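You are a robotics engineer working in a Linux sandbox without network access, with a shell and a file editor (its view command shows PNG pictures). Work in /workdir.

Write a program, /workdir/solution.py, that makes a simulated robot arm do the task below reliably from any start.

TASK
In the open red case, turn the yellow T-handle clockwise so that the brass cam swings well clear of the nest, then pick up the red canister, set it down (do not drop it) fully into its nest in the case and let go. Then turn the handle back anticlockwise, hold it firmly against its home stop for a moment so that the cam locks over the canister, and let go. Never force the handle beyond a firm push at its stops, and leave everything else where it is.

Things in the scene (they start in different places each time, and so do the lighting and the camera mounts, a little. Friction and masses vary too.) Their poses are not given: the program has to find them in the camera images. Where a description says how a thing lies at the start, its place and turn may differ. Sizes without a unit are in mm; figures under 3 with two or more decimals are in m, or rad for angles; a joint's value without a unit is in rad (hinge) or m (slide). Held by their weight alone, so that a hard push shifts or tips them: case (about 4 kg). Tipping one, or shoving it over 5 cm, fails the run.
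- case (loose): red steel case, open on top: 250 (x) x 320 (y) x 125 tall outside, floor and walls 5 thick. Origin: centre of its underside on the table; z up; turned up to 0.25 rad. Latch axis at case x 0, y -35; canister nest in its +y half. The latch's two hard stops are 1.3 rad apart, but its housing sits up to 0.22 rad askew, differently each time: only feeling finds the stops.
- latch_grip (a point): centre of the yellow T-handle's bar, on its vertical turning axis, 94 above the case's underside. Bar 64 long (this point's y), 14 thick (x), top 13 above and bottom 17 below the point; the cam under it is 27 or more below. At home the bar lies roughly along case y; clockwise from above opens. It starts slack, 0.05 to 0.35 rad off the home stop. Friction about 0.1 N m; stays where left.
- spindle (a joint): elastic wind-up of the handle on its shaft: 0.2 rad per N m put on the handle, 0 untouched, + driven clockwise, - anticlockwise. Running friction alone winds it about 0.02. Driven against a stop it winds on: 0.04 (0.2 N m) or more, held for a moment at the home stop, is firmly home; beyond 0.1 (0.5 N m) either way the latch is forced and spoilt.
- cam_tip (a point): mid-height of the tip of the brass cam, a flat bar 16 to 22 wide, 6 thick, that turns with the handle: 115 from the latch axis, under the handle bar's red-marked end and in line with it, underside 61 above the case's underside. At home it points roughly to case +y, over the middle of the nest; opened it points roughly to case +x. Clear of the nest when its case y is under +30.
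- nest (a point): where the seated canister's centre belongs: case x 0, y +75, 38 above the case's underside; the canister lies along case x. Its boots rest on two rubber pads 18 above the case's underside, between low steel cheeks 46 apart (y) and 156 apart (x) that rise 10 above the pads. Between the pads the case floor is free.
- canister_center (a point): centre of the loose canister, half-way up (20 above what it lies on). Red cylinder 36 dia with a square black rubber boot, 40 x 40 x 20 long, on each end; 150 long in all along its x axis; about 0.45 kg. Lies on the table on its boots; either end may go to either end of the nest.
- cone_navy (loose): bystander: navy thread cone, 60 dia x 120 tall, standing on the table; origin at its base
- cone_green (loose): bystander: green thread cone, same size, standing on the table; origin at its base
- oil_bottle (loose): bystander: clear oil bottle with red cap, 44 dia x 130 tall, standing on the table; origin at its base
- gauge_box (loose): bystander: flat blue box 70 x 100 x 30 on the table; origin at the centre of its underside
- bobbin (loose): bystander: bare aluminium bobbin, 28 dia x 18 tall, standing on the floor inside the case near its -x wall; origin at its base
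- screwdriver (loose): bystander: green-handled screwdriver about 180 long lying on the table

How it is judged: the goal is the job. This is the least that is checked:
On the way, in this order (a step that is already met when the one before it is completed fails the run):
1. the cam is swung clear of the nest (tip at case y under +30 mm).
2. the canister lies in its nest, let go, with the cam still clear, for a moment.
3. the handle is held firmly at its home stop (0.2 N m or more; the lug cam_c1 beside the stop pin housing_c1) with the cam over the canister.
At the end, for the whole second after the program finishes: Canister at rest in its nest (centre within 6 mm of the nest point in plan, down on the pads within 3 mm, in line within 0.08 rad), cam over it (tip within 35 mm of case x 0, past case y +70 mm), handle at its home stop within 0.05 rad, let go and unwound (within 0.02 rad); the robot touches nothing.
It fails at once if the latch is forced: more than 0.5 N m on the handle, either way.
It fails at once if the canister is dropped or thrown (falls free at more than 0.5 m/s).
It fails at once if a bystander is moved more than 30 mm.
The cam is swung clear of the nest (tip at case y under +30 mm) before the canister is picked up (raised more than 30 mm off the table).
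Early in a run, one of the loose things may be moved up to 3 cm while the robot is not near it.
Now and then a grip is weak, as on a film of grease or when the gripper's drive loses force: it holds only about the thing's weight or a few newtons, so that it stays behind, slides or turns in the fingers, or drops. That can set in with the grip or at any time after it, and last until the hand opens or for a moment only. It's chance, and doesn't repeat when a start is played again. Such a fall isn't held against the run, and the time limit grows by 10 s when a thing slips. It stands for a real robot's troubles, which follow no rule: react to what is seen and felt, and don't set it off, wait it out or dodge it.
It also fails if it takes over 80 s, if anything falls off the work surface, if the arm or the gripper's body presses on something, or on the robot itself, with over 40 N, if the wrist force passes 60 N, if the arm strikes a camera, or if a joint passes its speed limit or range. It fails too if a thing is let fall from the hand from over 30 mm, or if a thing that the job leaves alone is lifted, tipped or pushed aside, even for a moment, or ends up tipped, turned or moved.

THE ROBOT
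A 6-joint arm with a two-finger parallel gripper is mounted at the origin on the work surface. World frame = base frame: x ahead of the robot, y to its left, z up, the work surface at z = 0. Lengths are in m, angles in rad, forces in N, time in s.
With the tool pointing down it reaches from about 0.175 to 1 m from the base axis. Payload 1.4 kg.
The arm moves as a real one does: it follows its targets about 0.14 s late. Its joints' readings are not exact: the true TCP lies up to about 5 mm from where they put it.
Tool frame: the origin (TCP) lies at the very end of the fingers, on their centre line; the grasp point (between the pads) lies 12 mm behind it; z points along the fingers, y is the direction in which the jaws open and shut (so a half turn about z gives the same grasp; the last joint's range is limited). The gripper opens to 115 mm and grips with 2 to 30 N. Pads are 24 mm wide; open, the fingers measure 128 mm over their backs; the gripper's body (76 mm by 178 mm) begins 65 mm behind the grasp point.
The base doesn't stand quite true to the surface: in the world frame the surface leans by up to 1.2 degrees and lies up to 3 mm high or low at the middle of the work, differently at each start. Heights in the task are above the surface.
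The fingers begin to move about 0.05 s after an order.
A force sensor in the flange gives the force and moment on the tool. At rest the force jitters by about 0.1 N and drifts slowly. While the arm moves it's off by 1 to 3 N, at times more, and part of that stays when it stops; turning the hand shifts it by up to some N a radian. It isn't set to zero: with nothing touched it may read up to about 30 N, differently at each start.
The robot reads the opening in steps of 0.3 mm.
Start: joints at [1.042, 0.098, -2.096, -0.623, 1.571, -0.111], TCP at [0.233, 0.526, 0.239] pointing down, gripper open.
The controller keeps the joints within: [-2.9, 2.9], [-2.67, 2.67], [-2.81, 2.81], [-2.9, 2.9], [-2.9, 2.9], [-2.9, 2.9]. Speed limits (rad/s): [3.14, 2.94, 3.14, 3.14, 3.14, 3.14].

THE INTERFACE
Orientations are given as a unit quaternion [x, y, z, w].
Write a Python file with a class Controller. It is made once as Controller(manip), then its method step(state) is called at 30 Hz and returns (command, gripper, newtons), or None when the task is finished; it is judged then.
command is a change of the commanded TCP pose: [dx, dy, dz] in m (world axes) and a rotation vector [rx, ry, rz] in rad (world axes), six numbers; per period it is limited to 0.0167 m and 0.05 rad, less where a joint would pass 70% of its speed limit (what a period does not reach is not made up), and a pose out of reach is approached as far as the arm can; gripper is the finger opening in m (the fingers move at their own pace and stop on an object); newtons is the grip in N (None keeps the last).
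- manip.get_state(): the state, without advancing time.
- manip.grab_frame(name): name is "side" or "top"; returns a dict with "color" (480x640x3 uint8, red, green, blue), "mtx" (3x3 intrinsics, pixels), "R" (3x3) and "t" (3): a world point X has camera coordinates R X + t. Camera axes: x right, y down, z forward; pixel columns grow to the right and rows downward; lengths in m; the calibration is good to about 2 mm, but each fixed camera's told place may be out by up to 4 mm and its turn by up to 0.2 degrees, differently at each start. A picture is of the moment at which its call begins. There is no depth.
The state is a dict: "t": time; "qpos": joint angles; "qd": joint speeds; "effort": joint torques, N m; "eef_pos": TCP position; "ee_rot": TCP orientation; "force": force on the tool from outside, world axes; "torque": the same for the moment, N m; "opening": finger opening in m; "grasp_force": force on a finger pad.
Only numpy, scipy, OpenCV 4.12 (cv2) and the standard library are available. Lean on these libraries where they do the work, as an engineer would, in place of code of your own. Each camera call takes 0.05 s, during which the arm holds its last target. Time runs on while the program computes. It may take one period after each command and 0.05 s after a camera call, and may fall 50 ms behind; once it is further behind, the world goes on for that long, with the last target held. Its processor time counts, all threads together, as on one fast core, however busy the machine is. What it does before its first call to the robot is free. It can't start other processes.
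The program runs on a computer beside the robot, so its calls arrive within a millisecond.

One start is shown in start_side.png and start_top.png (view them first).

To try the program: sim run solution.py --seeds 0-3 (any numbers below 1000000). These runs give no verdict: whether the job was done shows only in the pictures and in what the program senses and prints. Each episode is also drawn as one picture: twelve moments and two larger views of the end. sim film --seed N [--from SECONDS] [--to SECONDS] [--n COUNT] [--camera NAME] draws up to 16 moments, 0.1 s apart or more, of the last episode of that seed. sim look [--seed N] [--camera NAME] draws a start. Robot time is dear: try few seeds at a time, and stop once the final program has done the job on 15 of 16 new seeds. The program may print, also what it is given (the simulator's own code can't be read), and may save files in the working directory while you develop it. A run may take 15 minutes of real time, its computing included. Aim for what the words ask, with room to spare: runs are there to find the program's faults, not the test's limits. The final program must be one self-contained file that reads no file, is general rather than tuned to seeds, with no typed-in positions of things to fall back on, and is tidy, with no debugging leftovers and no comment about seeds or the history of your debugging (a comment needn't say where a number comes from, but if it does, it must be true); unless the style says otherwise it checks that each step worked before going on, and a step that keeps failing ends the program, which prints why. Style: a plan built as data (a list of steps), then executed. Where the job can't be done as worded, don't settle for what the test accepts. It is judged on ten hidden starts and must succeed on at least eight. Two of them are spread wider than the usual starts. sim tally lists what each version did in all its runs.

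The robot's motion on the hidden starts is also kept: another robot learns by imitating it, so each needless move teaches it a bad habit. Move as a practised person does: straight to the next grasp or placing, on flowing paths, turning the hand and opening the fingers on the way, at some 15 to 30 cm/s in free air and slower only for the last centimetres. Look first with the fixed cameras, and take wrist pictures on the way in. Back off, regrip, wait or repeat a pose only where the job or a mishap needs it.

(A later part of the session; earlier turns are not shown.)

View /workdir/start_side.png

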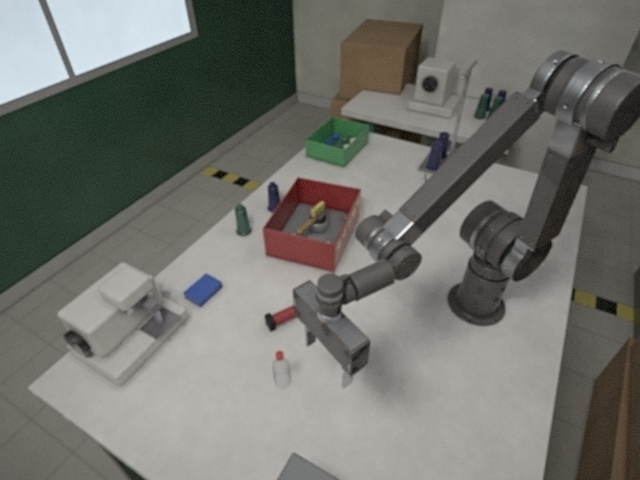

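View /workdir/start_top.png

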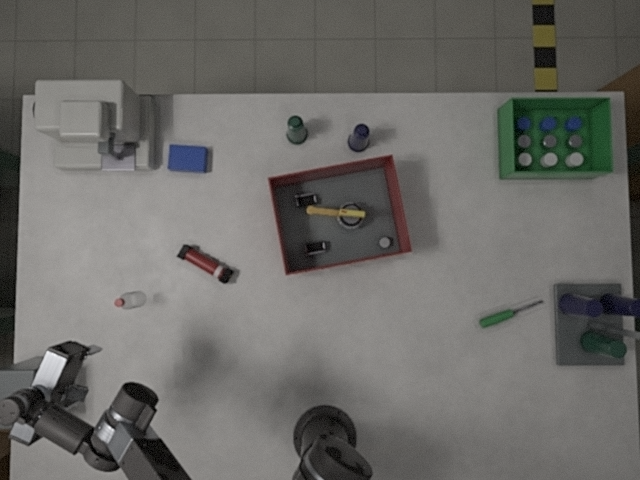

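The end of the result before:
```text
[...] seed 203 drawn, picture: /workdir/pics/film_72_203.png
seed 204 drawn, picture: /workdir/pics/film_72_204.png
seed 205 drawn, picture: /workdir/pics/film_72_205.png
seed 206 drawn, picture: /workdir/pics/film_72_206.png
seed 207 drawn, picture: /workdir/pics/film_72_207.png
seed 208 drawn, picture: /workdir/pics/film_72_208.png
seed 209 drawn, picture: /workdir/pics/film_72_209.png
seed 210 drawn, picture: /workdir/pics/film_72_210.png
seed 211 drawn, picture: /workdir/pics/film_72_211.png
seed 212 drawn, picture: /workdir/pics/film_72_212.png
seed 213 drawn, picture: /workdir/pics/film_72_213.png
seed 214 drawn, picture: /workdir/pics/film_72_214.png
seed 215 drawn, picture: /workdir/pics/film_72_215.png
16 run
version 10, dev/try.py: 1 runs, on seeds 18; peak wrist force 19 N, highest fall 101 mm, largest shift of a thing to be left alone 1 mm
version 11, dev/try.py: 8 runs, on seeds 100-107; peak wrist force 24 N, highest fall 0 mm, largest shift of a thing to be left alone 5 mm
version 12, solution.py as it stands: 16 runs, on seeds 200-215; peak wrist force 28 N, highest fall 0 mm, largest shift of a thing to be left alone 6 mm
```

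```bash
cd /workdir && python3 -c "
import cv2,numpy as np
ims=[]
for s in range(200,216):
    im=cv2.imread(f'pics/film_72_{s}.png'); c=im[675:1125,0:600].copy()
    c=cv2.resize(c,(480,360)); cv2.putText(c,str(s),(5,350),0,0.8,(255,255,255),2); ims.append(c)
cv2.imwrite('pics/ends.png',np.vstack([np.hstack(ims[i*4:i*4+4]) for i in range(4)]))
"; sim tally | tail -30; cat dev/head.py dev/tail.py | cmp - solution.py; wc -l solution.py
```

View /workdir/pics/ends.png

```text
version 1, dev/cap.py: 12 runs, on seeds 0-11; peak wrist force 0 N, highest fall 0 mm, largest shift of a thing to be left alone 0 mm
version 2, dev/grip.py: 1 runs, on seeds 0; peak wrist force 0 N, highest fall 0 mm, largest shift of a thing to be left alone 0 mm
version 3, dev/try.py: 1 runs, on seeds 0; peak wrist force 39 N, highest fall 0 mm, largest shift of a thing to be left alone 3 mm
version 4, dev/try.py: 4 runs, on seeds 1-4; peak wrist force 23 N, highest fall 0 mm, largest shift of a thing to be left alone 6 mm
version 5, dev/try.py: 4 runs, on seeds 0-3; peak wrist force 24 N, highest fall 0 mm, largest shift of a thing to be left alone 3 mm
version 6, dev/try.py: 8 runs, on seeds 5-12; peak wrist force 23 N, highest fall 0 mm, largest shift of a thing to be left alone 6 mm
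version 7, dev/try.py: 6 runs, on seeds 8-13; peak wrist force 22 N, highest fall 0 mm, largest shift of a thing to be left alone 7 mm
version 8, dev/try.py: 6 runs, on seeds 11-16; peak wrist force 54 N, highest fall 106 mm, largest shift of a thing to be left alone 134 mm
version 9, dev/try.py: 5 runs, on seeds 11,17-20; peak wrist force 65 N, highest fall 98 mm, largest shift of a thing to be left alone 3 mm
version 10, dev/try.py: 1 runs, on seeds 18; peak wrist force 19 N, highest fall 101 mm, largest shift of a thing to be left alone 1 mm
version 11, dev/try.py: 8 runs, on seeds 100-107; peak wrist force 24 N, highest fall 0 mm, largest shift of a thing to be left alone 5 mm
version 12, solution.py as it stands: 16 runs, on seeds 200-215; peak wrist force 28 N, highest fall 0 mm, largest shift of a thing to be left alone 6 mm
974 solution.py
```

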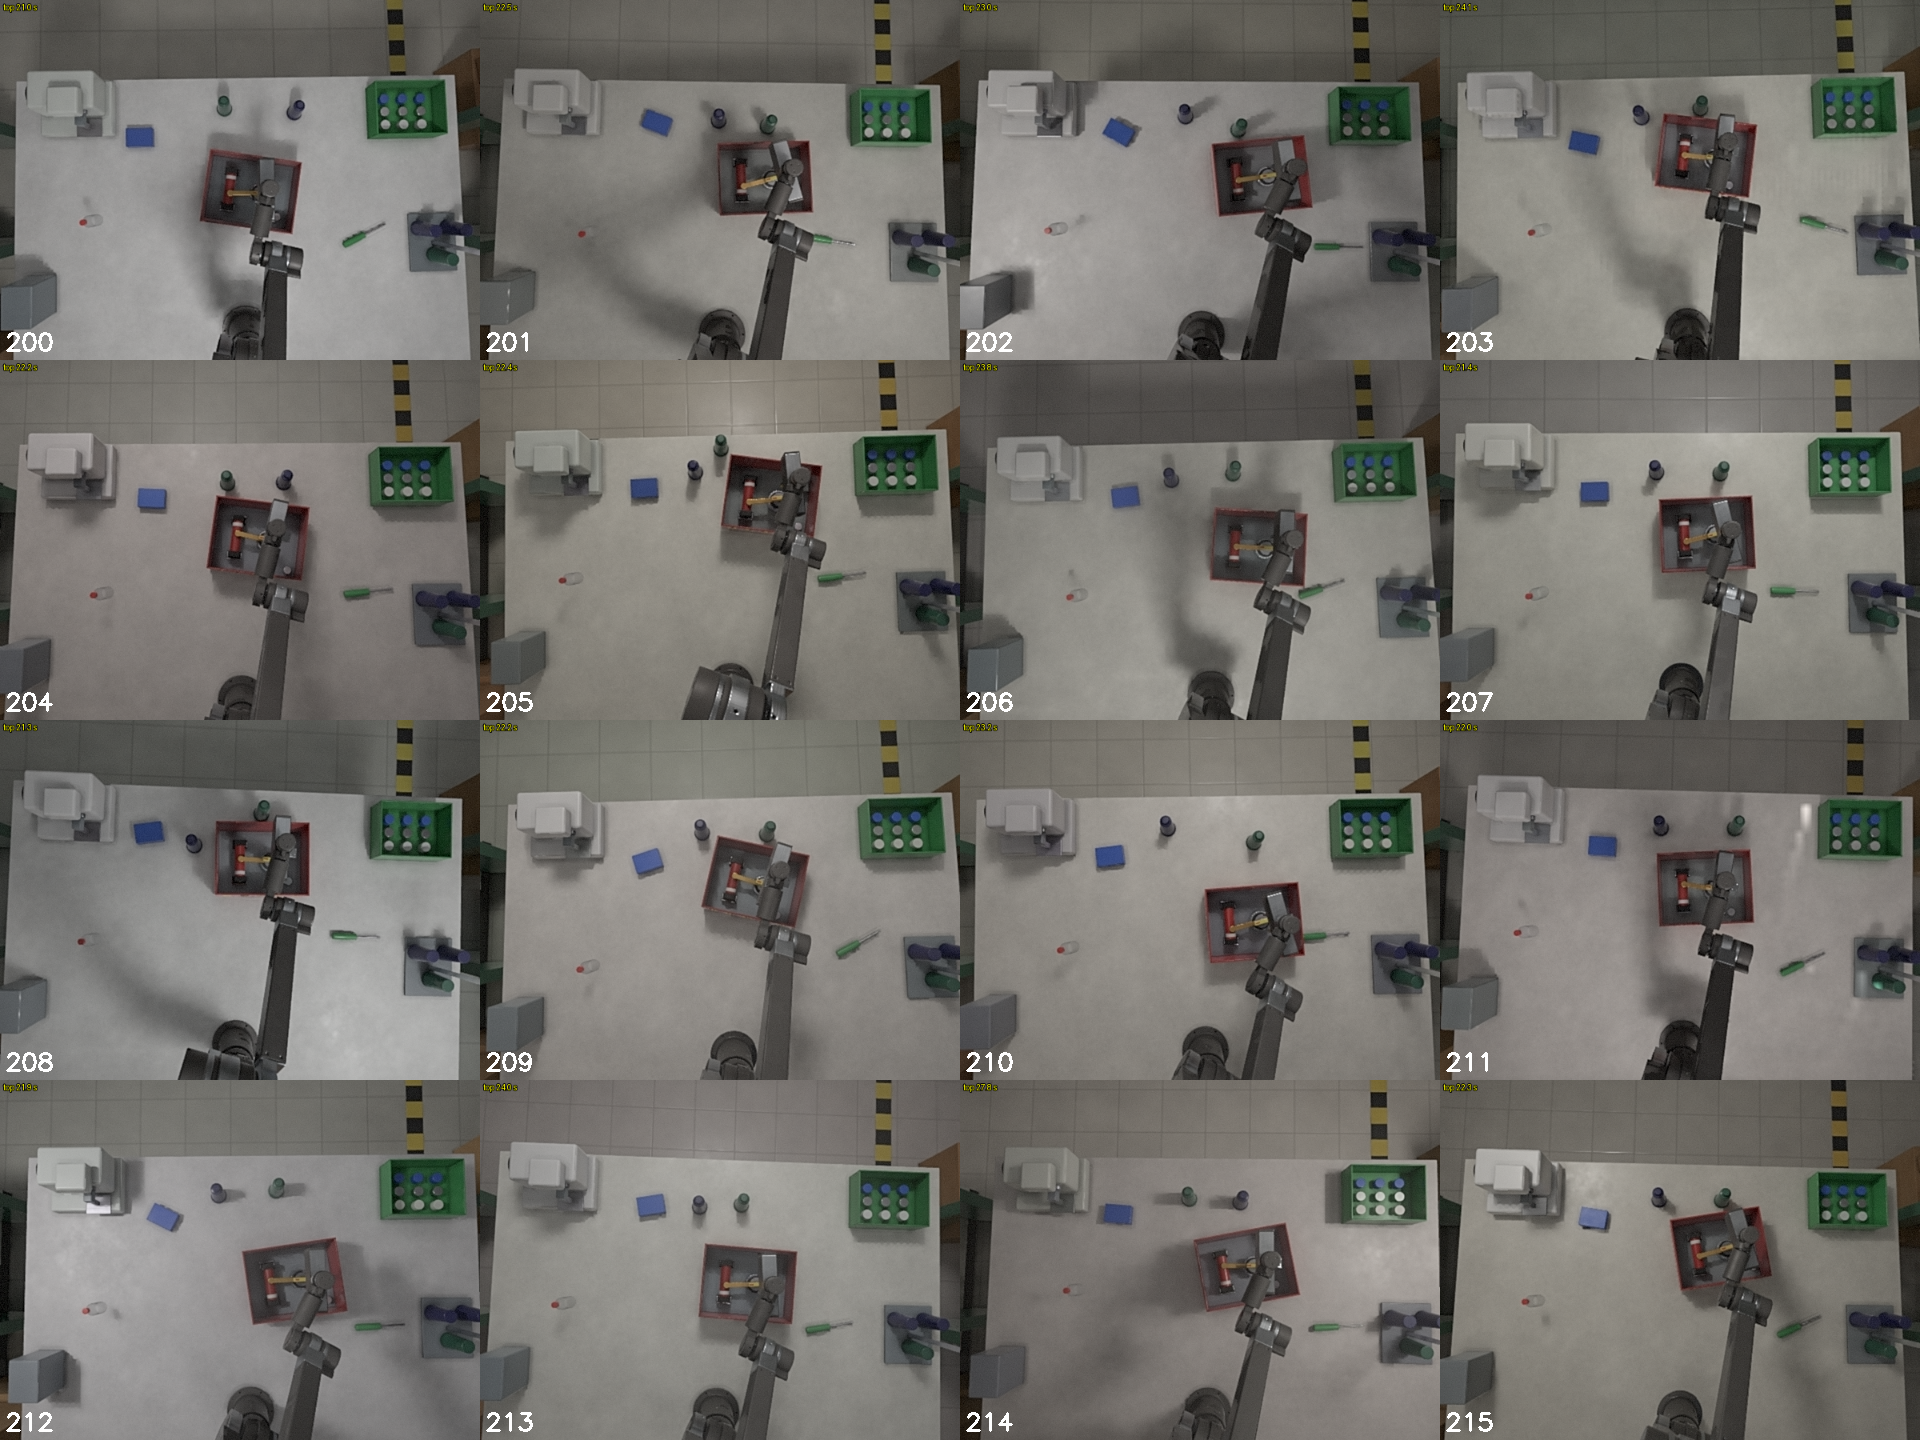

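```bash
cd /workdir && ls -lt dev | head -30; ls -t pics | head -70 | tr '\n' ' '; grep -rIl "134 mm" . /tmp/bash_jobs.* 2>/dev/null | head
```

```text
total 14104
-rw-r--r-- 1 agent agent   31851 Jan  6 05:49 tail.py
-rw-r--r-- 1 agent agent   46162 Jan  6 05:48 try.py
-rw-r--r-- 1 agent agent      11 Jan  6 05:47 faults.txt
-rw-r--r-- 1 agent agent  954684 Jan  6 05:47 z.png
-rw-r--r-- 1 agent agent    1675 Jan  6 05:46 inject.py
-rw-r--r-- 1 agent agent   12146 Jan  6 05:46 head.py
-rw-r--r-- 1 agent agent     790 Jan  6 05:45 rob.py
-rw-r--r-- 1 agent agent    2219 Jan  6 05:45 logwrap.py
-rw-r--r-- 1 agent agent     600 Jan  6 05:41 cs.py
-rw-r--r-- 1 agent agent    1058 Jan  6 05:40 tq.py
-rw-r--r-- 1 agent agent     638 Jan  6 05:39 nb.py
-rw-r--r-- 1 agent agent     956 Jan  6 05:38 nz.py
-rw-r--r-- 1 agent agent     134 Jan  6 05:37 go.sh
-rw-r--r-- 1 agent agent     703 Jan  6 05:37 sum.py
-rw-r--r-- 1 agent agent    1017 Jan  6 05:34 ax.py
-rw-r--r-- 1 agent agent     851 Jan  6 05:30 dist.py
-rw-r--r-- 1 agent agent     729 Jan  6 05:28 show.py
-rw-r--r-- 1 agent agent 1792267 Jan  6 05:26 z2.png
-rw-r--r-- 1 agent agent     980 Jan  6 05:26 t2.py
-rw-r--r-- 1 agent agent    1420 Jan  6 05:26 tp.py
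-rw-r--r-- 1 agent agent    1105 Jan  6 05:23 v.py
-rw-r--r-- 1 agent agent    1201 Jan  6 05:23 grip.py
-rw-r--r-- 1 agent agent     498 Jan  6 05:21 zoom.py
-rw-r--r-- 1 agent agent 5641514 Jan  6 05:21 m_side.png
-rw-r--r-- 1 agent agent 5867312 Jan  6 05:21 m_top.png
-rw-r--r-- 1 agent agent     295 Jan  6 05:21 mont.py
-rw-r--r-- 1 agent agent     495 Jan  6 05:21 cap.py
ends.png film_72_215.png film_72_214.png film_72_213.png film_72_212.png film_72_211.png film_72_210.png film_72_209.png film_72_208.png film_72_207.png film_72_206.png film_72_205.png film_72_204.png film_72_203.png film_72_202.png film_72_201.png film_72_200.png film_56_107.png film_56_106.png film_56_105.png film_56_104.png film_56_103.png film_56_102.png film_56_101.png film_56_100.png film_48_18.png part_1_18.png film_47_20.png film_47_19.png film_47_18.png film_47_17.png film_43_11.png film_42_16.png film_42_15.png film_42_14.png film_42_13.png film_42_12.png film_42_11.png film_36_13.png film_36_12.png film_36_11.png film_36_10.png film_36_9.png film_36_8.png part_0_11.png film_30_12.png film_30_11.png film_30_10.png film_30_9.png film_30_8.png film_30_7.png film_30_6.png film_30_5.png film_22_3.png film_22_2.png film_22_1.png film_22_0.png film_18_4.png film_18_3.png film_18_2.png film_18_1.png film_14_0.png film_13_0.png look_1.png
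```

```bash
cd /workdir && python3 -c "
import cv2,numpy as np
rows=[]
for s in range(11,17):
    im=cv2.imread(f'pics/film_42_{s}.png')
    a=cv2.resize(im[0:225,0:300],(480,360)); c=cv2.resize(im[675:1125,0:600],(480,360)); cv2.putText(c,str(s),(5,350),0,0.8,(255,255,255),2); rows.append(np.hstack([a,c]))
cv2.imwrite('pics/v8.png',np.vstack([np.hstack(rows[i*2:i*2+2]) for i in range(3)]))
"; cat dev/inject.py
```

View /workdir/pics/v8.png

```text

_Logged = Controller
def _ticket():
    for k in range(100):
        try: _os.close(_os.open('/workdir/data/ticket%d' % k, _os.O_CREAT | _os.O_EXCL)); return k
        except FileExistsError: pass
class Controller(_Logged):
    def __init__(s, m):
        super().__init__(m); f = open('/workdir/dev/faults.txt').read().split(); s.fault = f[_ticket() % len(f)]; s.on = None; s.over = False; print('FAULT', s.fault)
    def step(s, st):
        r = super().step(st)
        if r is None or s.over: return r
        kind, val = s.fault.split(':'); val = float(val); j = s.job; n = j._cur
        if kind in ('offy', 'offz') and n == 'grip canister' and not hasattr(s, 'h'):
            s.h = 1; f = j.seat_pose; d = np.array([0, val, 0] if kind == 'offy' else [0, 0, val]); j.seat_pose = lambda: (f()[0] + d, f()[1])
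        if kind == 'moved' and n == 'survey': j.case = j.case + [val, -val, 0, 0]
        if s.on is None:
            if kind in ('dropy', 'weaky') and n == 'carry' and st['eef_pos'][2] > .1 and local(j.case, st['eef_pos'])[1] < val: s.on = st['t']
            if kind == 'dropz' and n == 'carry' and in_case(j.case, st['eef_pos']) and st['eef_pos'][2] < val: s.on = st['t']
            if kind == 'swing' and n == 'swing open' and j.cam > val: s.on = st['t']
            if kind == 'lock' and n == 'lock' and j.cam < j.open_stop - val: s.on = st['t']
        if s.on is not None:
            if r[1] > 0.02: s.over = True; return r
            if kind.startswith('drop'):
                if st['t'] - s.on < .12: return r[0], 0.045, r[2]
                s.over = True; return r
            return r[0], r[1], 12. if kind == 'weaky' else 2.
        return r
```

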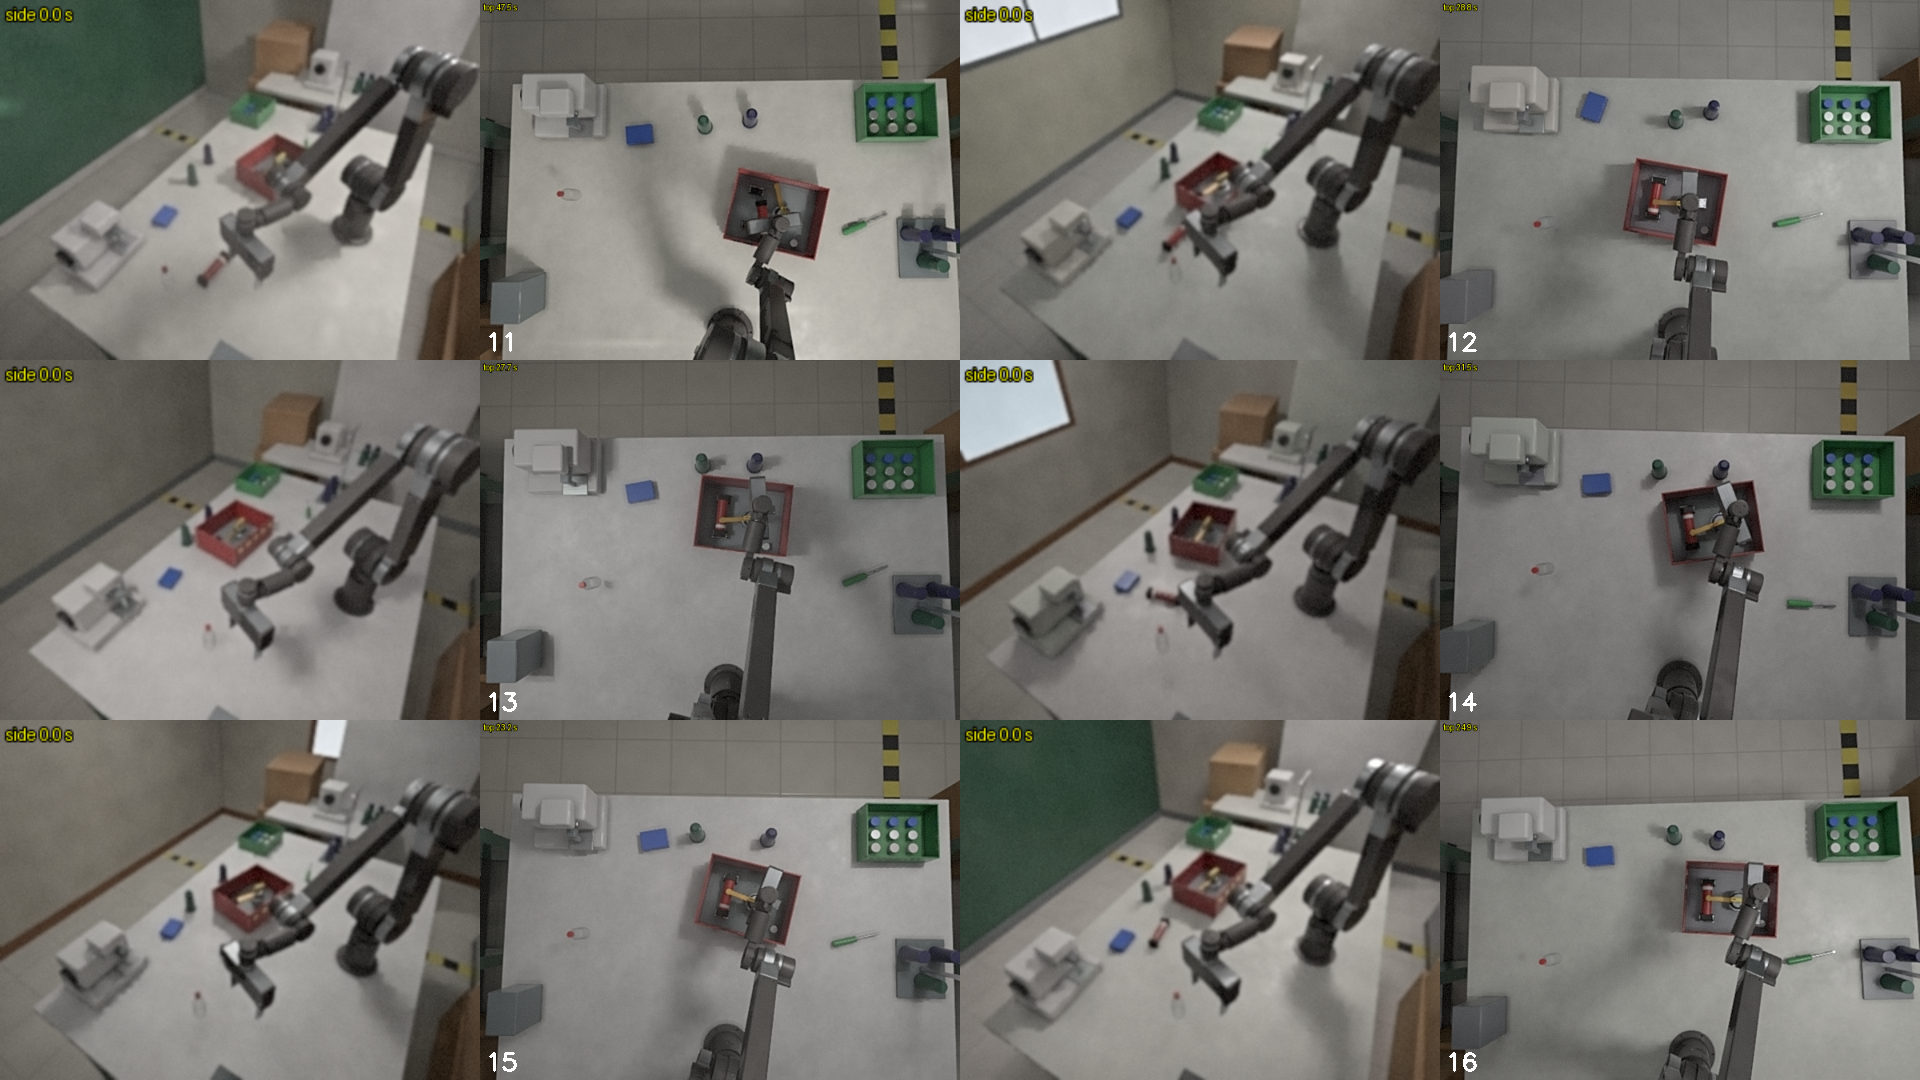

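```bash
cd /workdir && sim look --seed 11 --camera top; ls -t pics | head -2
```

View /workdir/pics/film_42_11.png

```text
picture: /workdir/pics/look_2.png
look_2.png
v8.png
```

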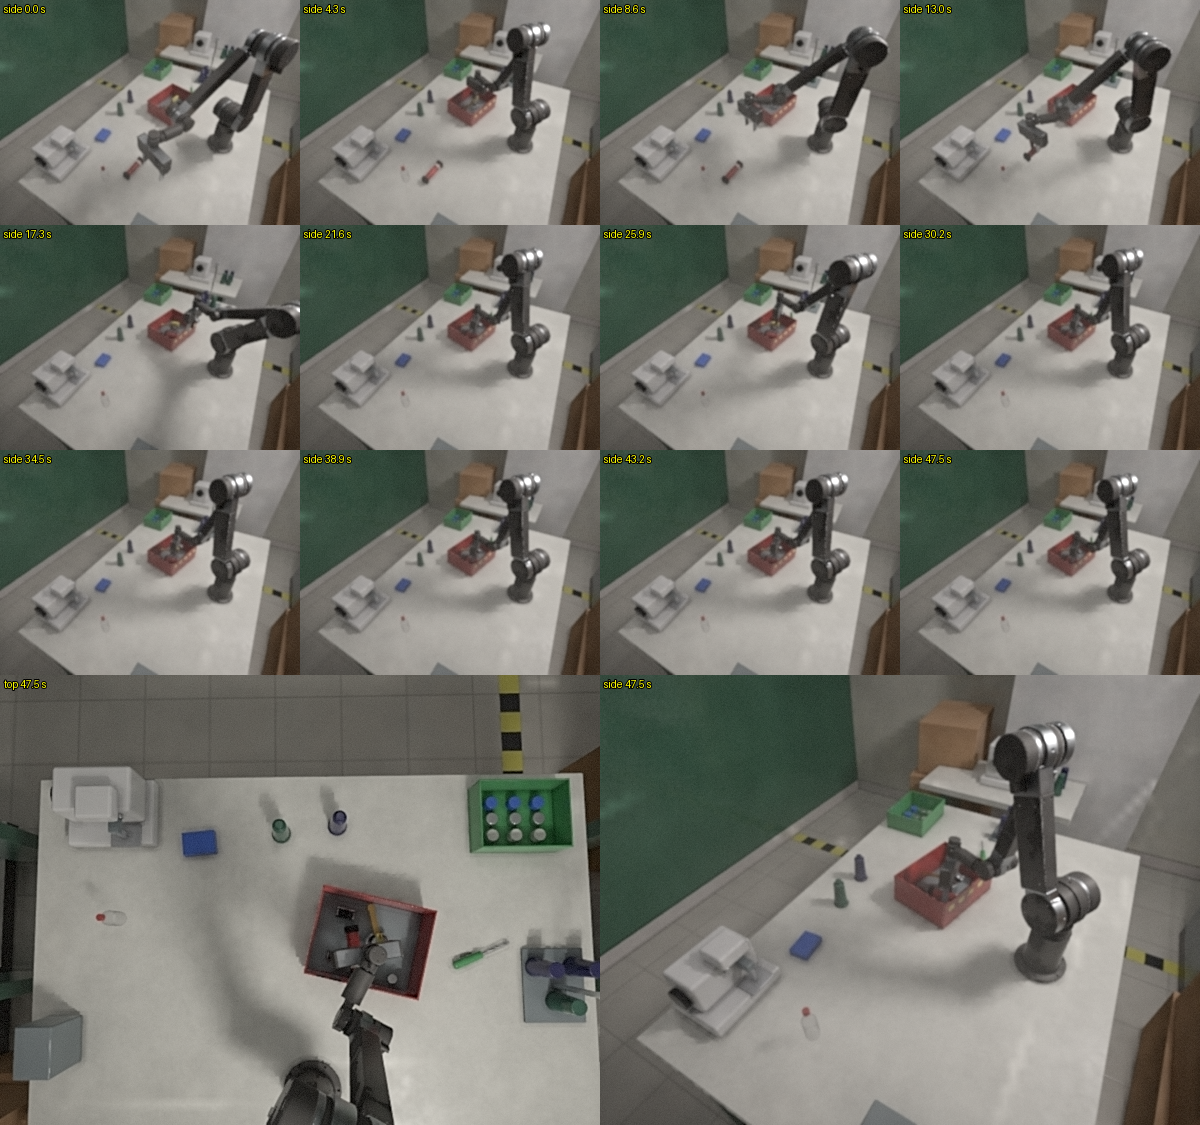

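View /workdir/pics/look_2.png

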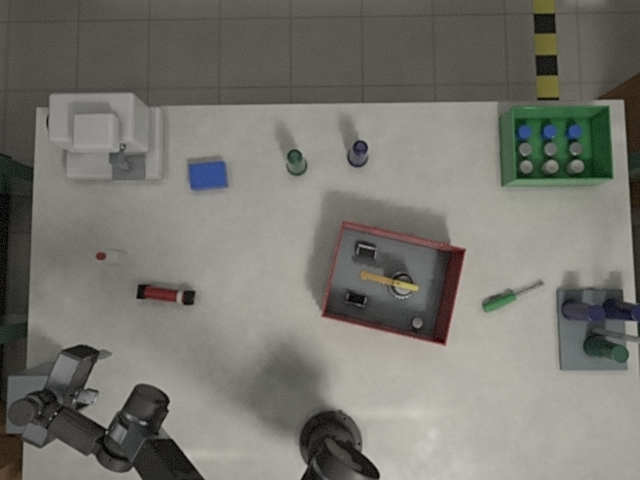

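```bash
cd /workdir && for s in 12 13 14 15 16; do sim look --seed $s --camera top; done; python3 -c "
import cv2,numpy as np
rows=[]
for i,s in enumerate(range(12,17)):
    a=cv2.resize(cv2.imread(f'pics/look_{3+i}.png'),(600,450)); c=cv2.imread(f'pics/film_42_{s}.png')[675:1125,0:600]
    r=np.hstack([a[70:340,60:540],c[70:340,60:540]]); r=cv2.resize(r,None,fx=1.5,fy=1.5); cv2.putText(r,str(s),(5,30),0,0.8,(0,255,255),2); rows.append(r)
cv2.imwrite('pics/v8b.png',np.vstack(rows))"
```

View /workdir/pics/v8b.png

```text
picture: /workdir/pics/look_3.png
picture: /workdir/pics/look_4.png
picture: /workdir/pics/look_5.png
picture: /workdir/pics/look_6.png
picture: /workdir/pics/look_7.png
```

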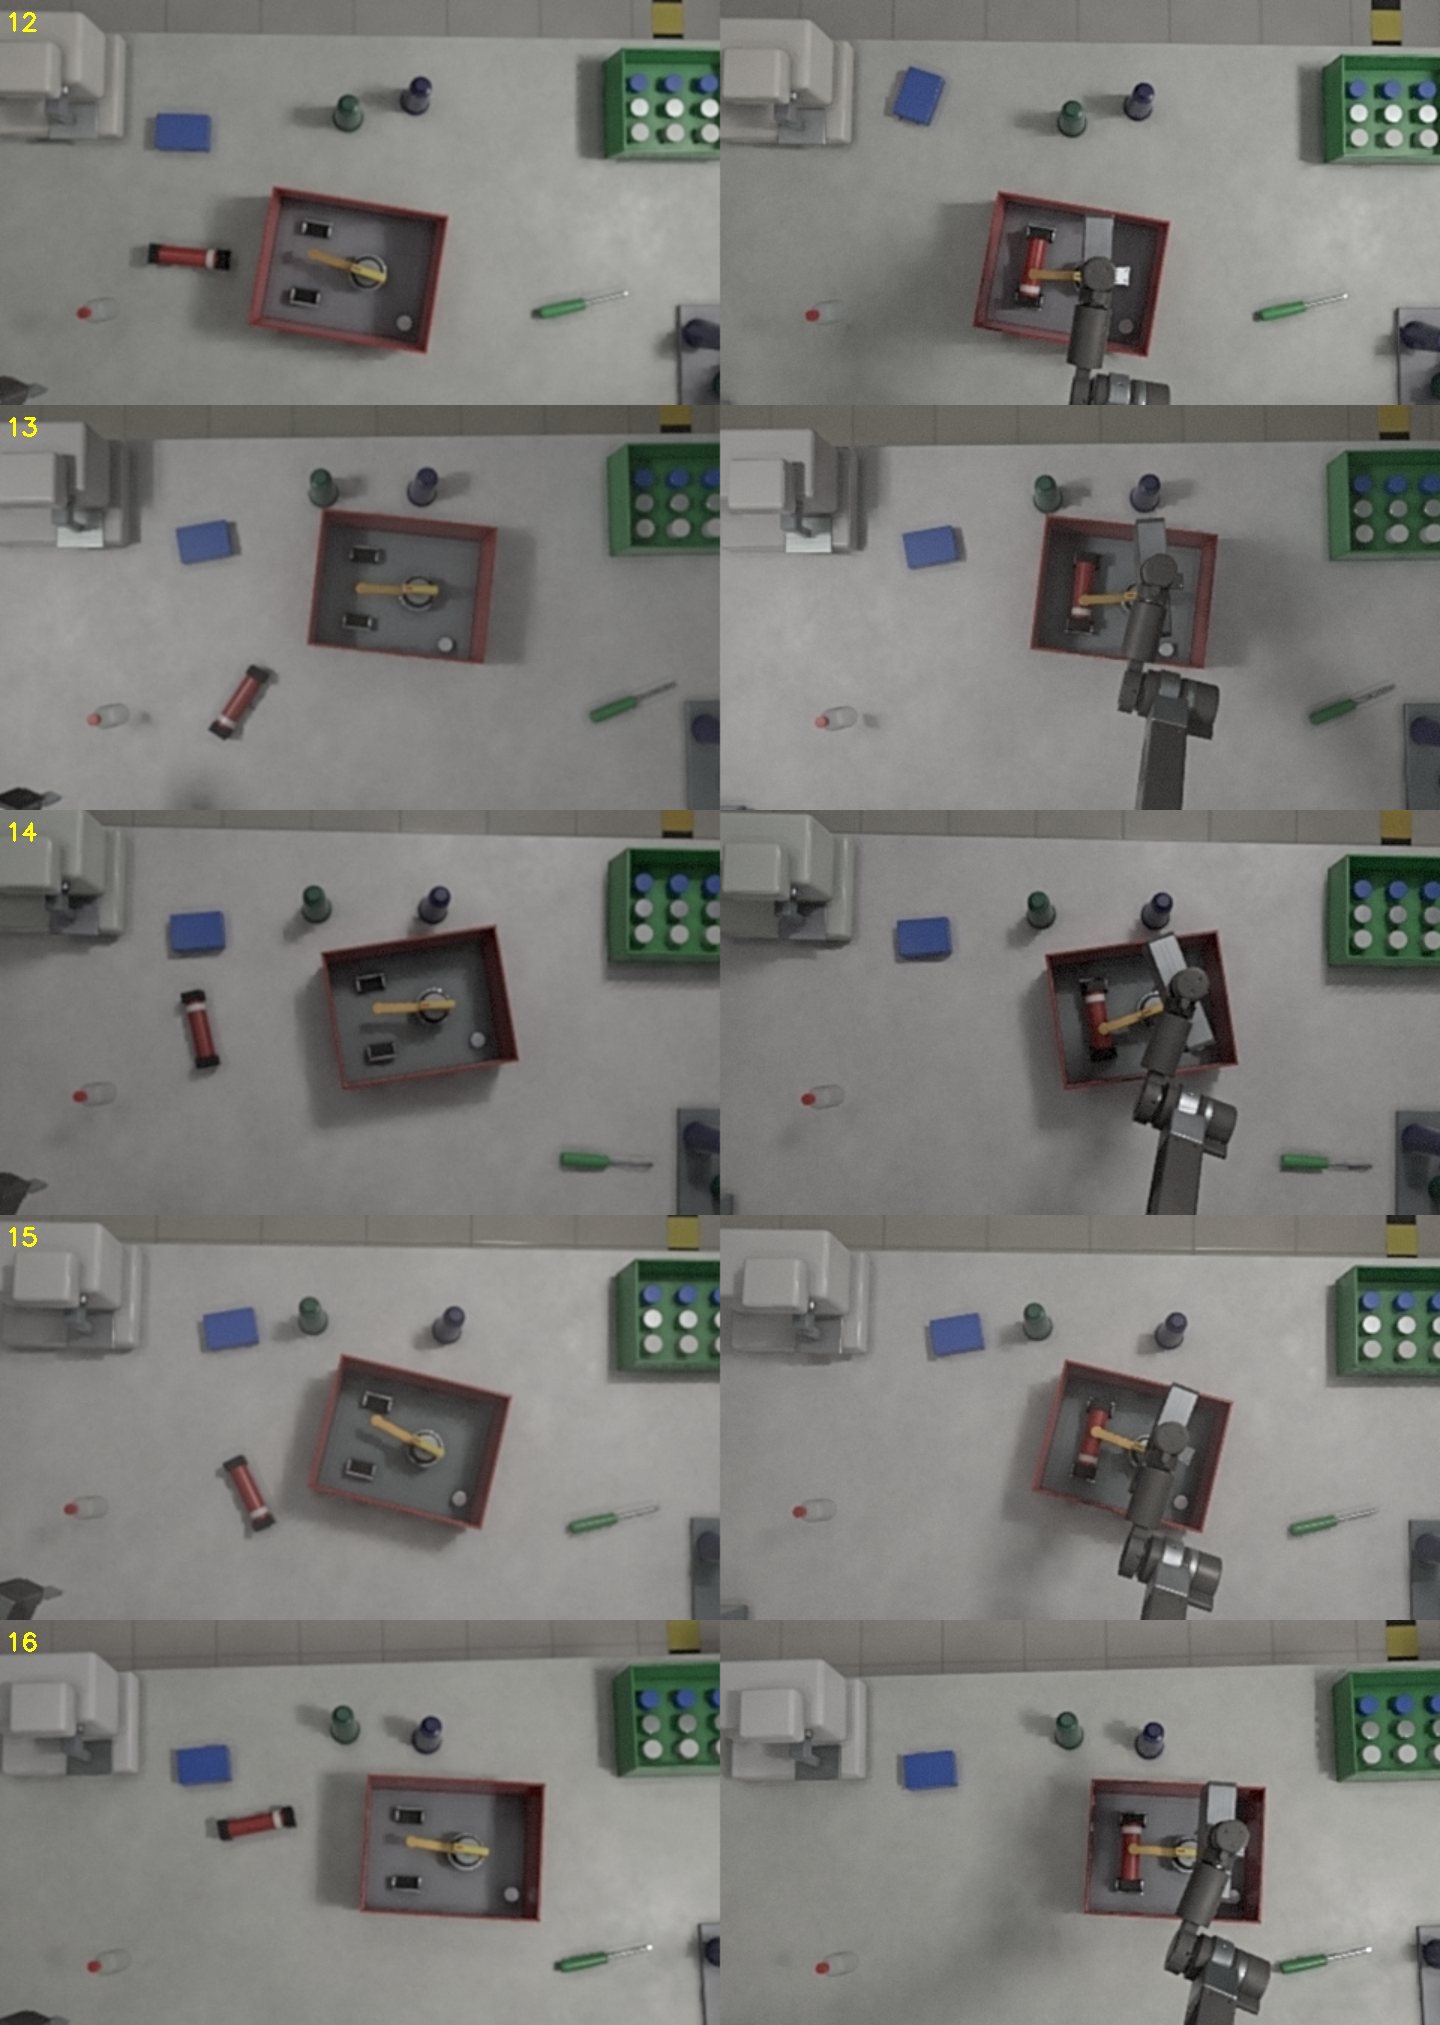

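View /workdir/pics/film_42_12.png

```bash
cd /workdir && sim film --seed 12 --from 11 --to 15.5 --n 16 --camera top
```

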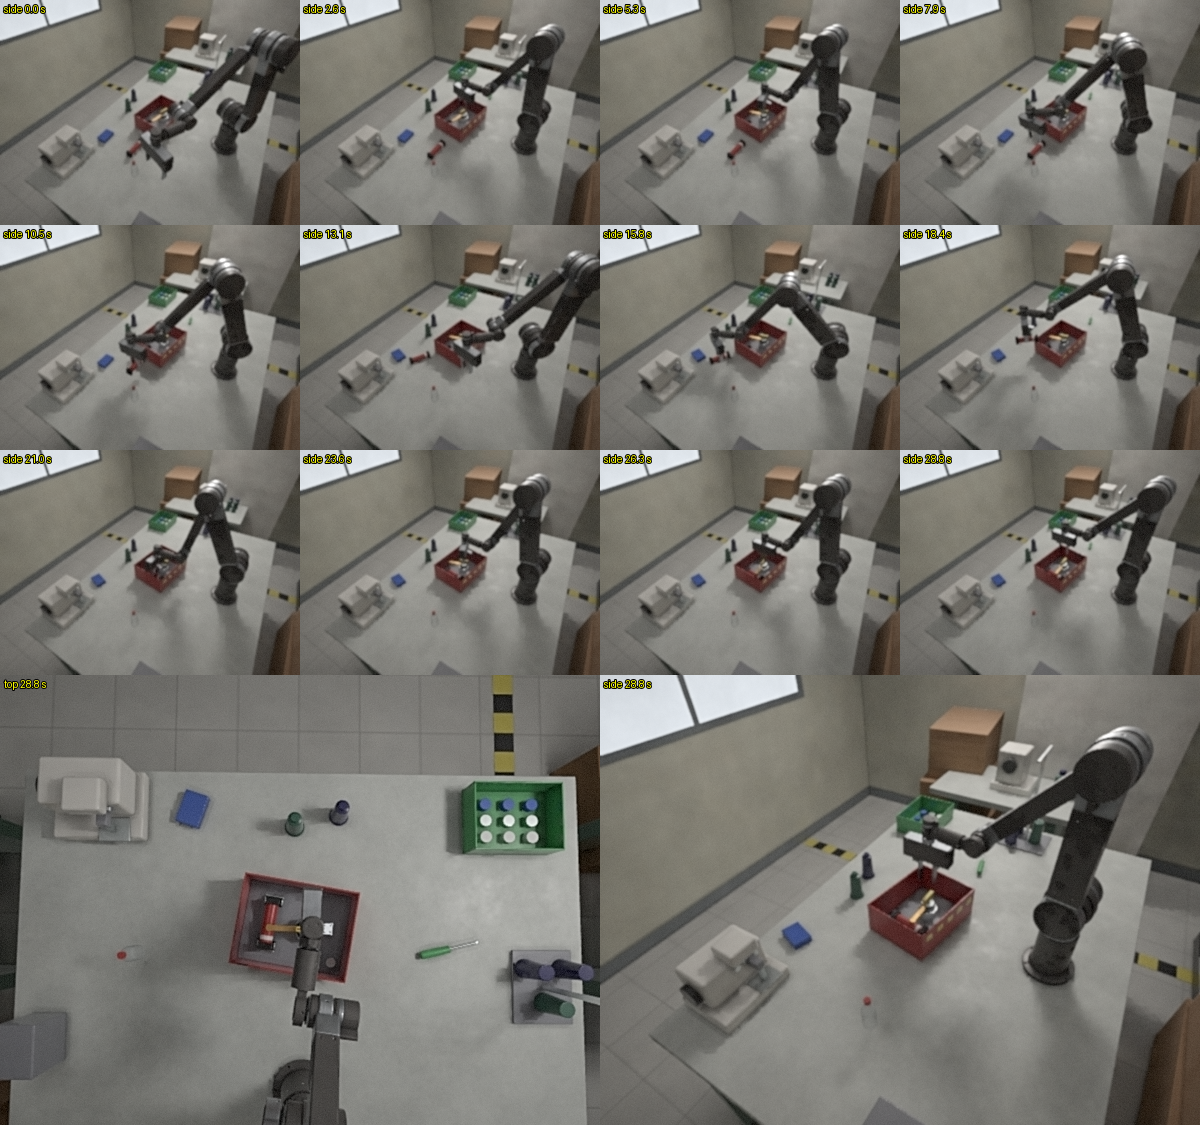

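```text
picture: /workdir/pics/part_2_12.png
```

View /workdir/pics/part_2_12.png

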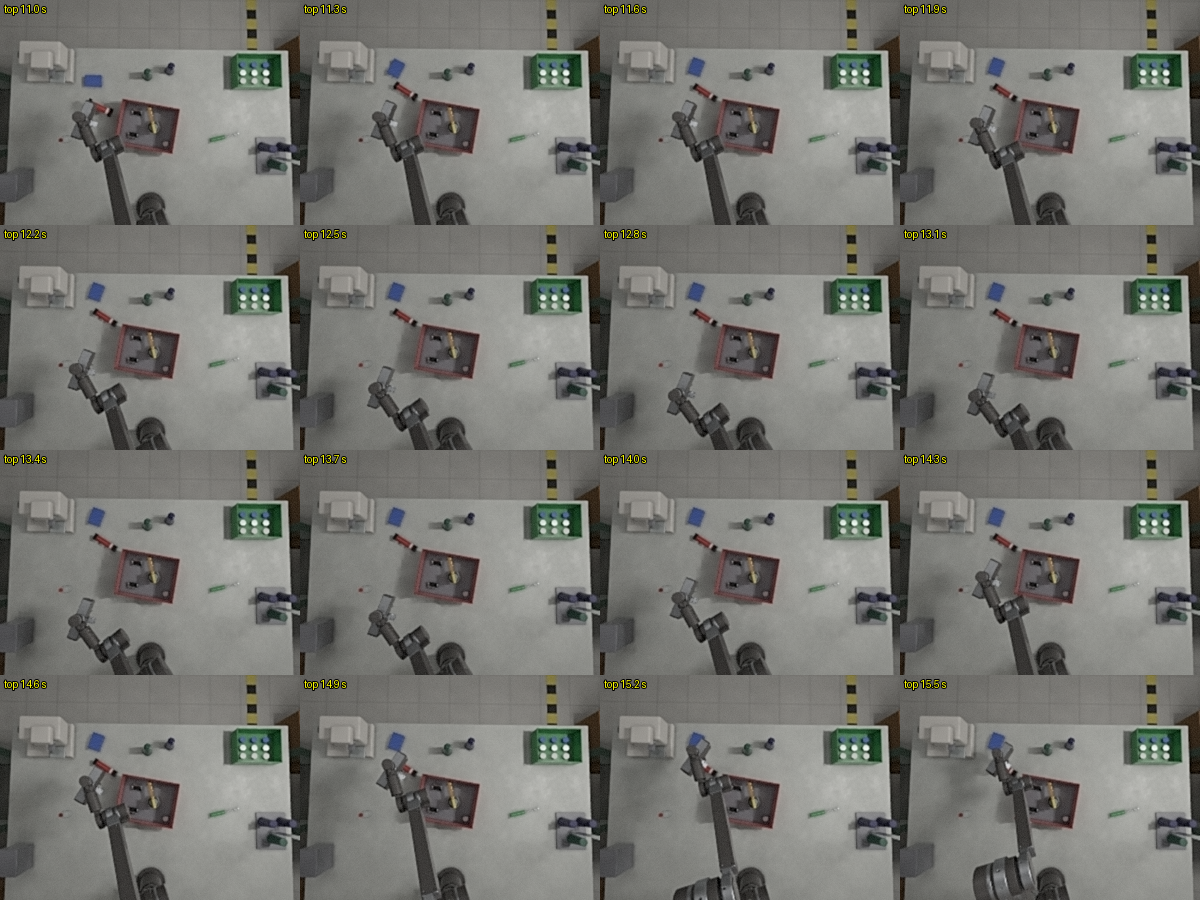

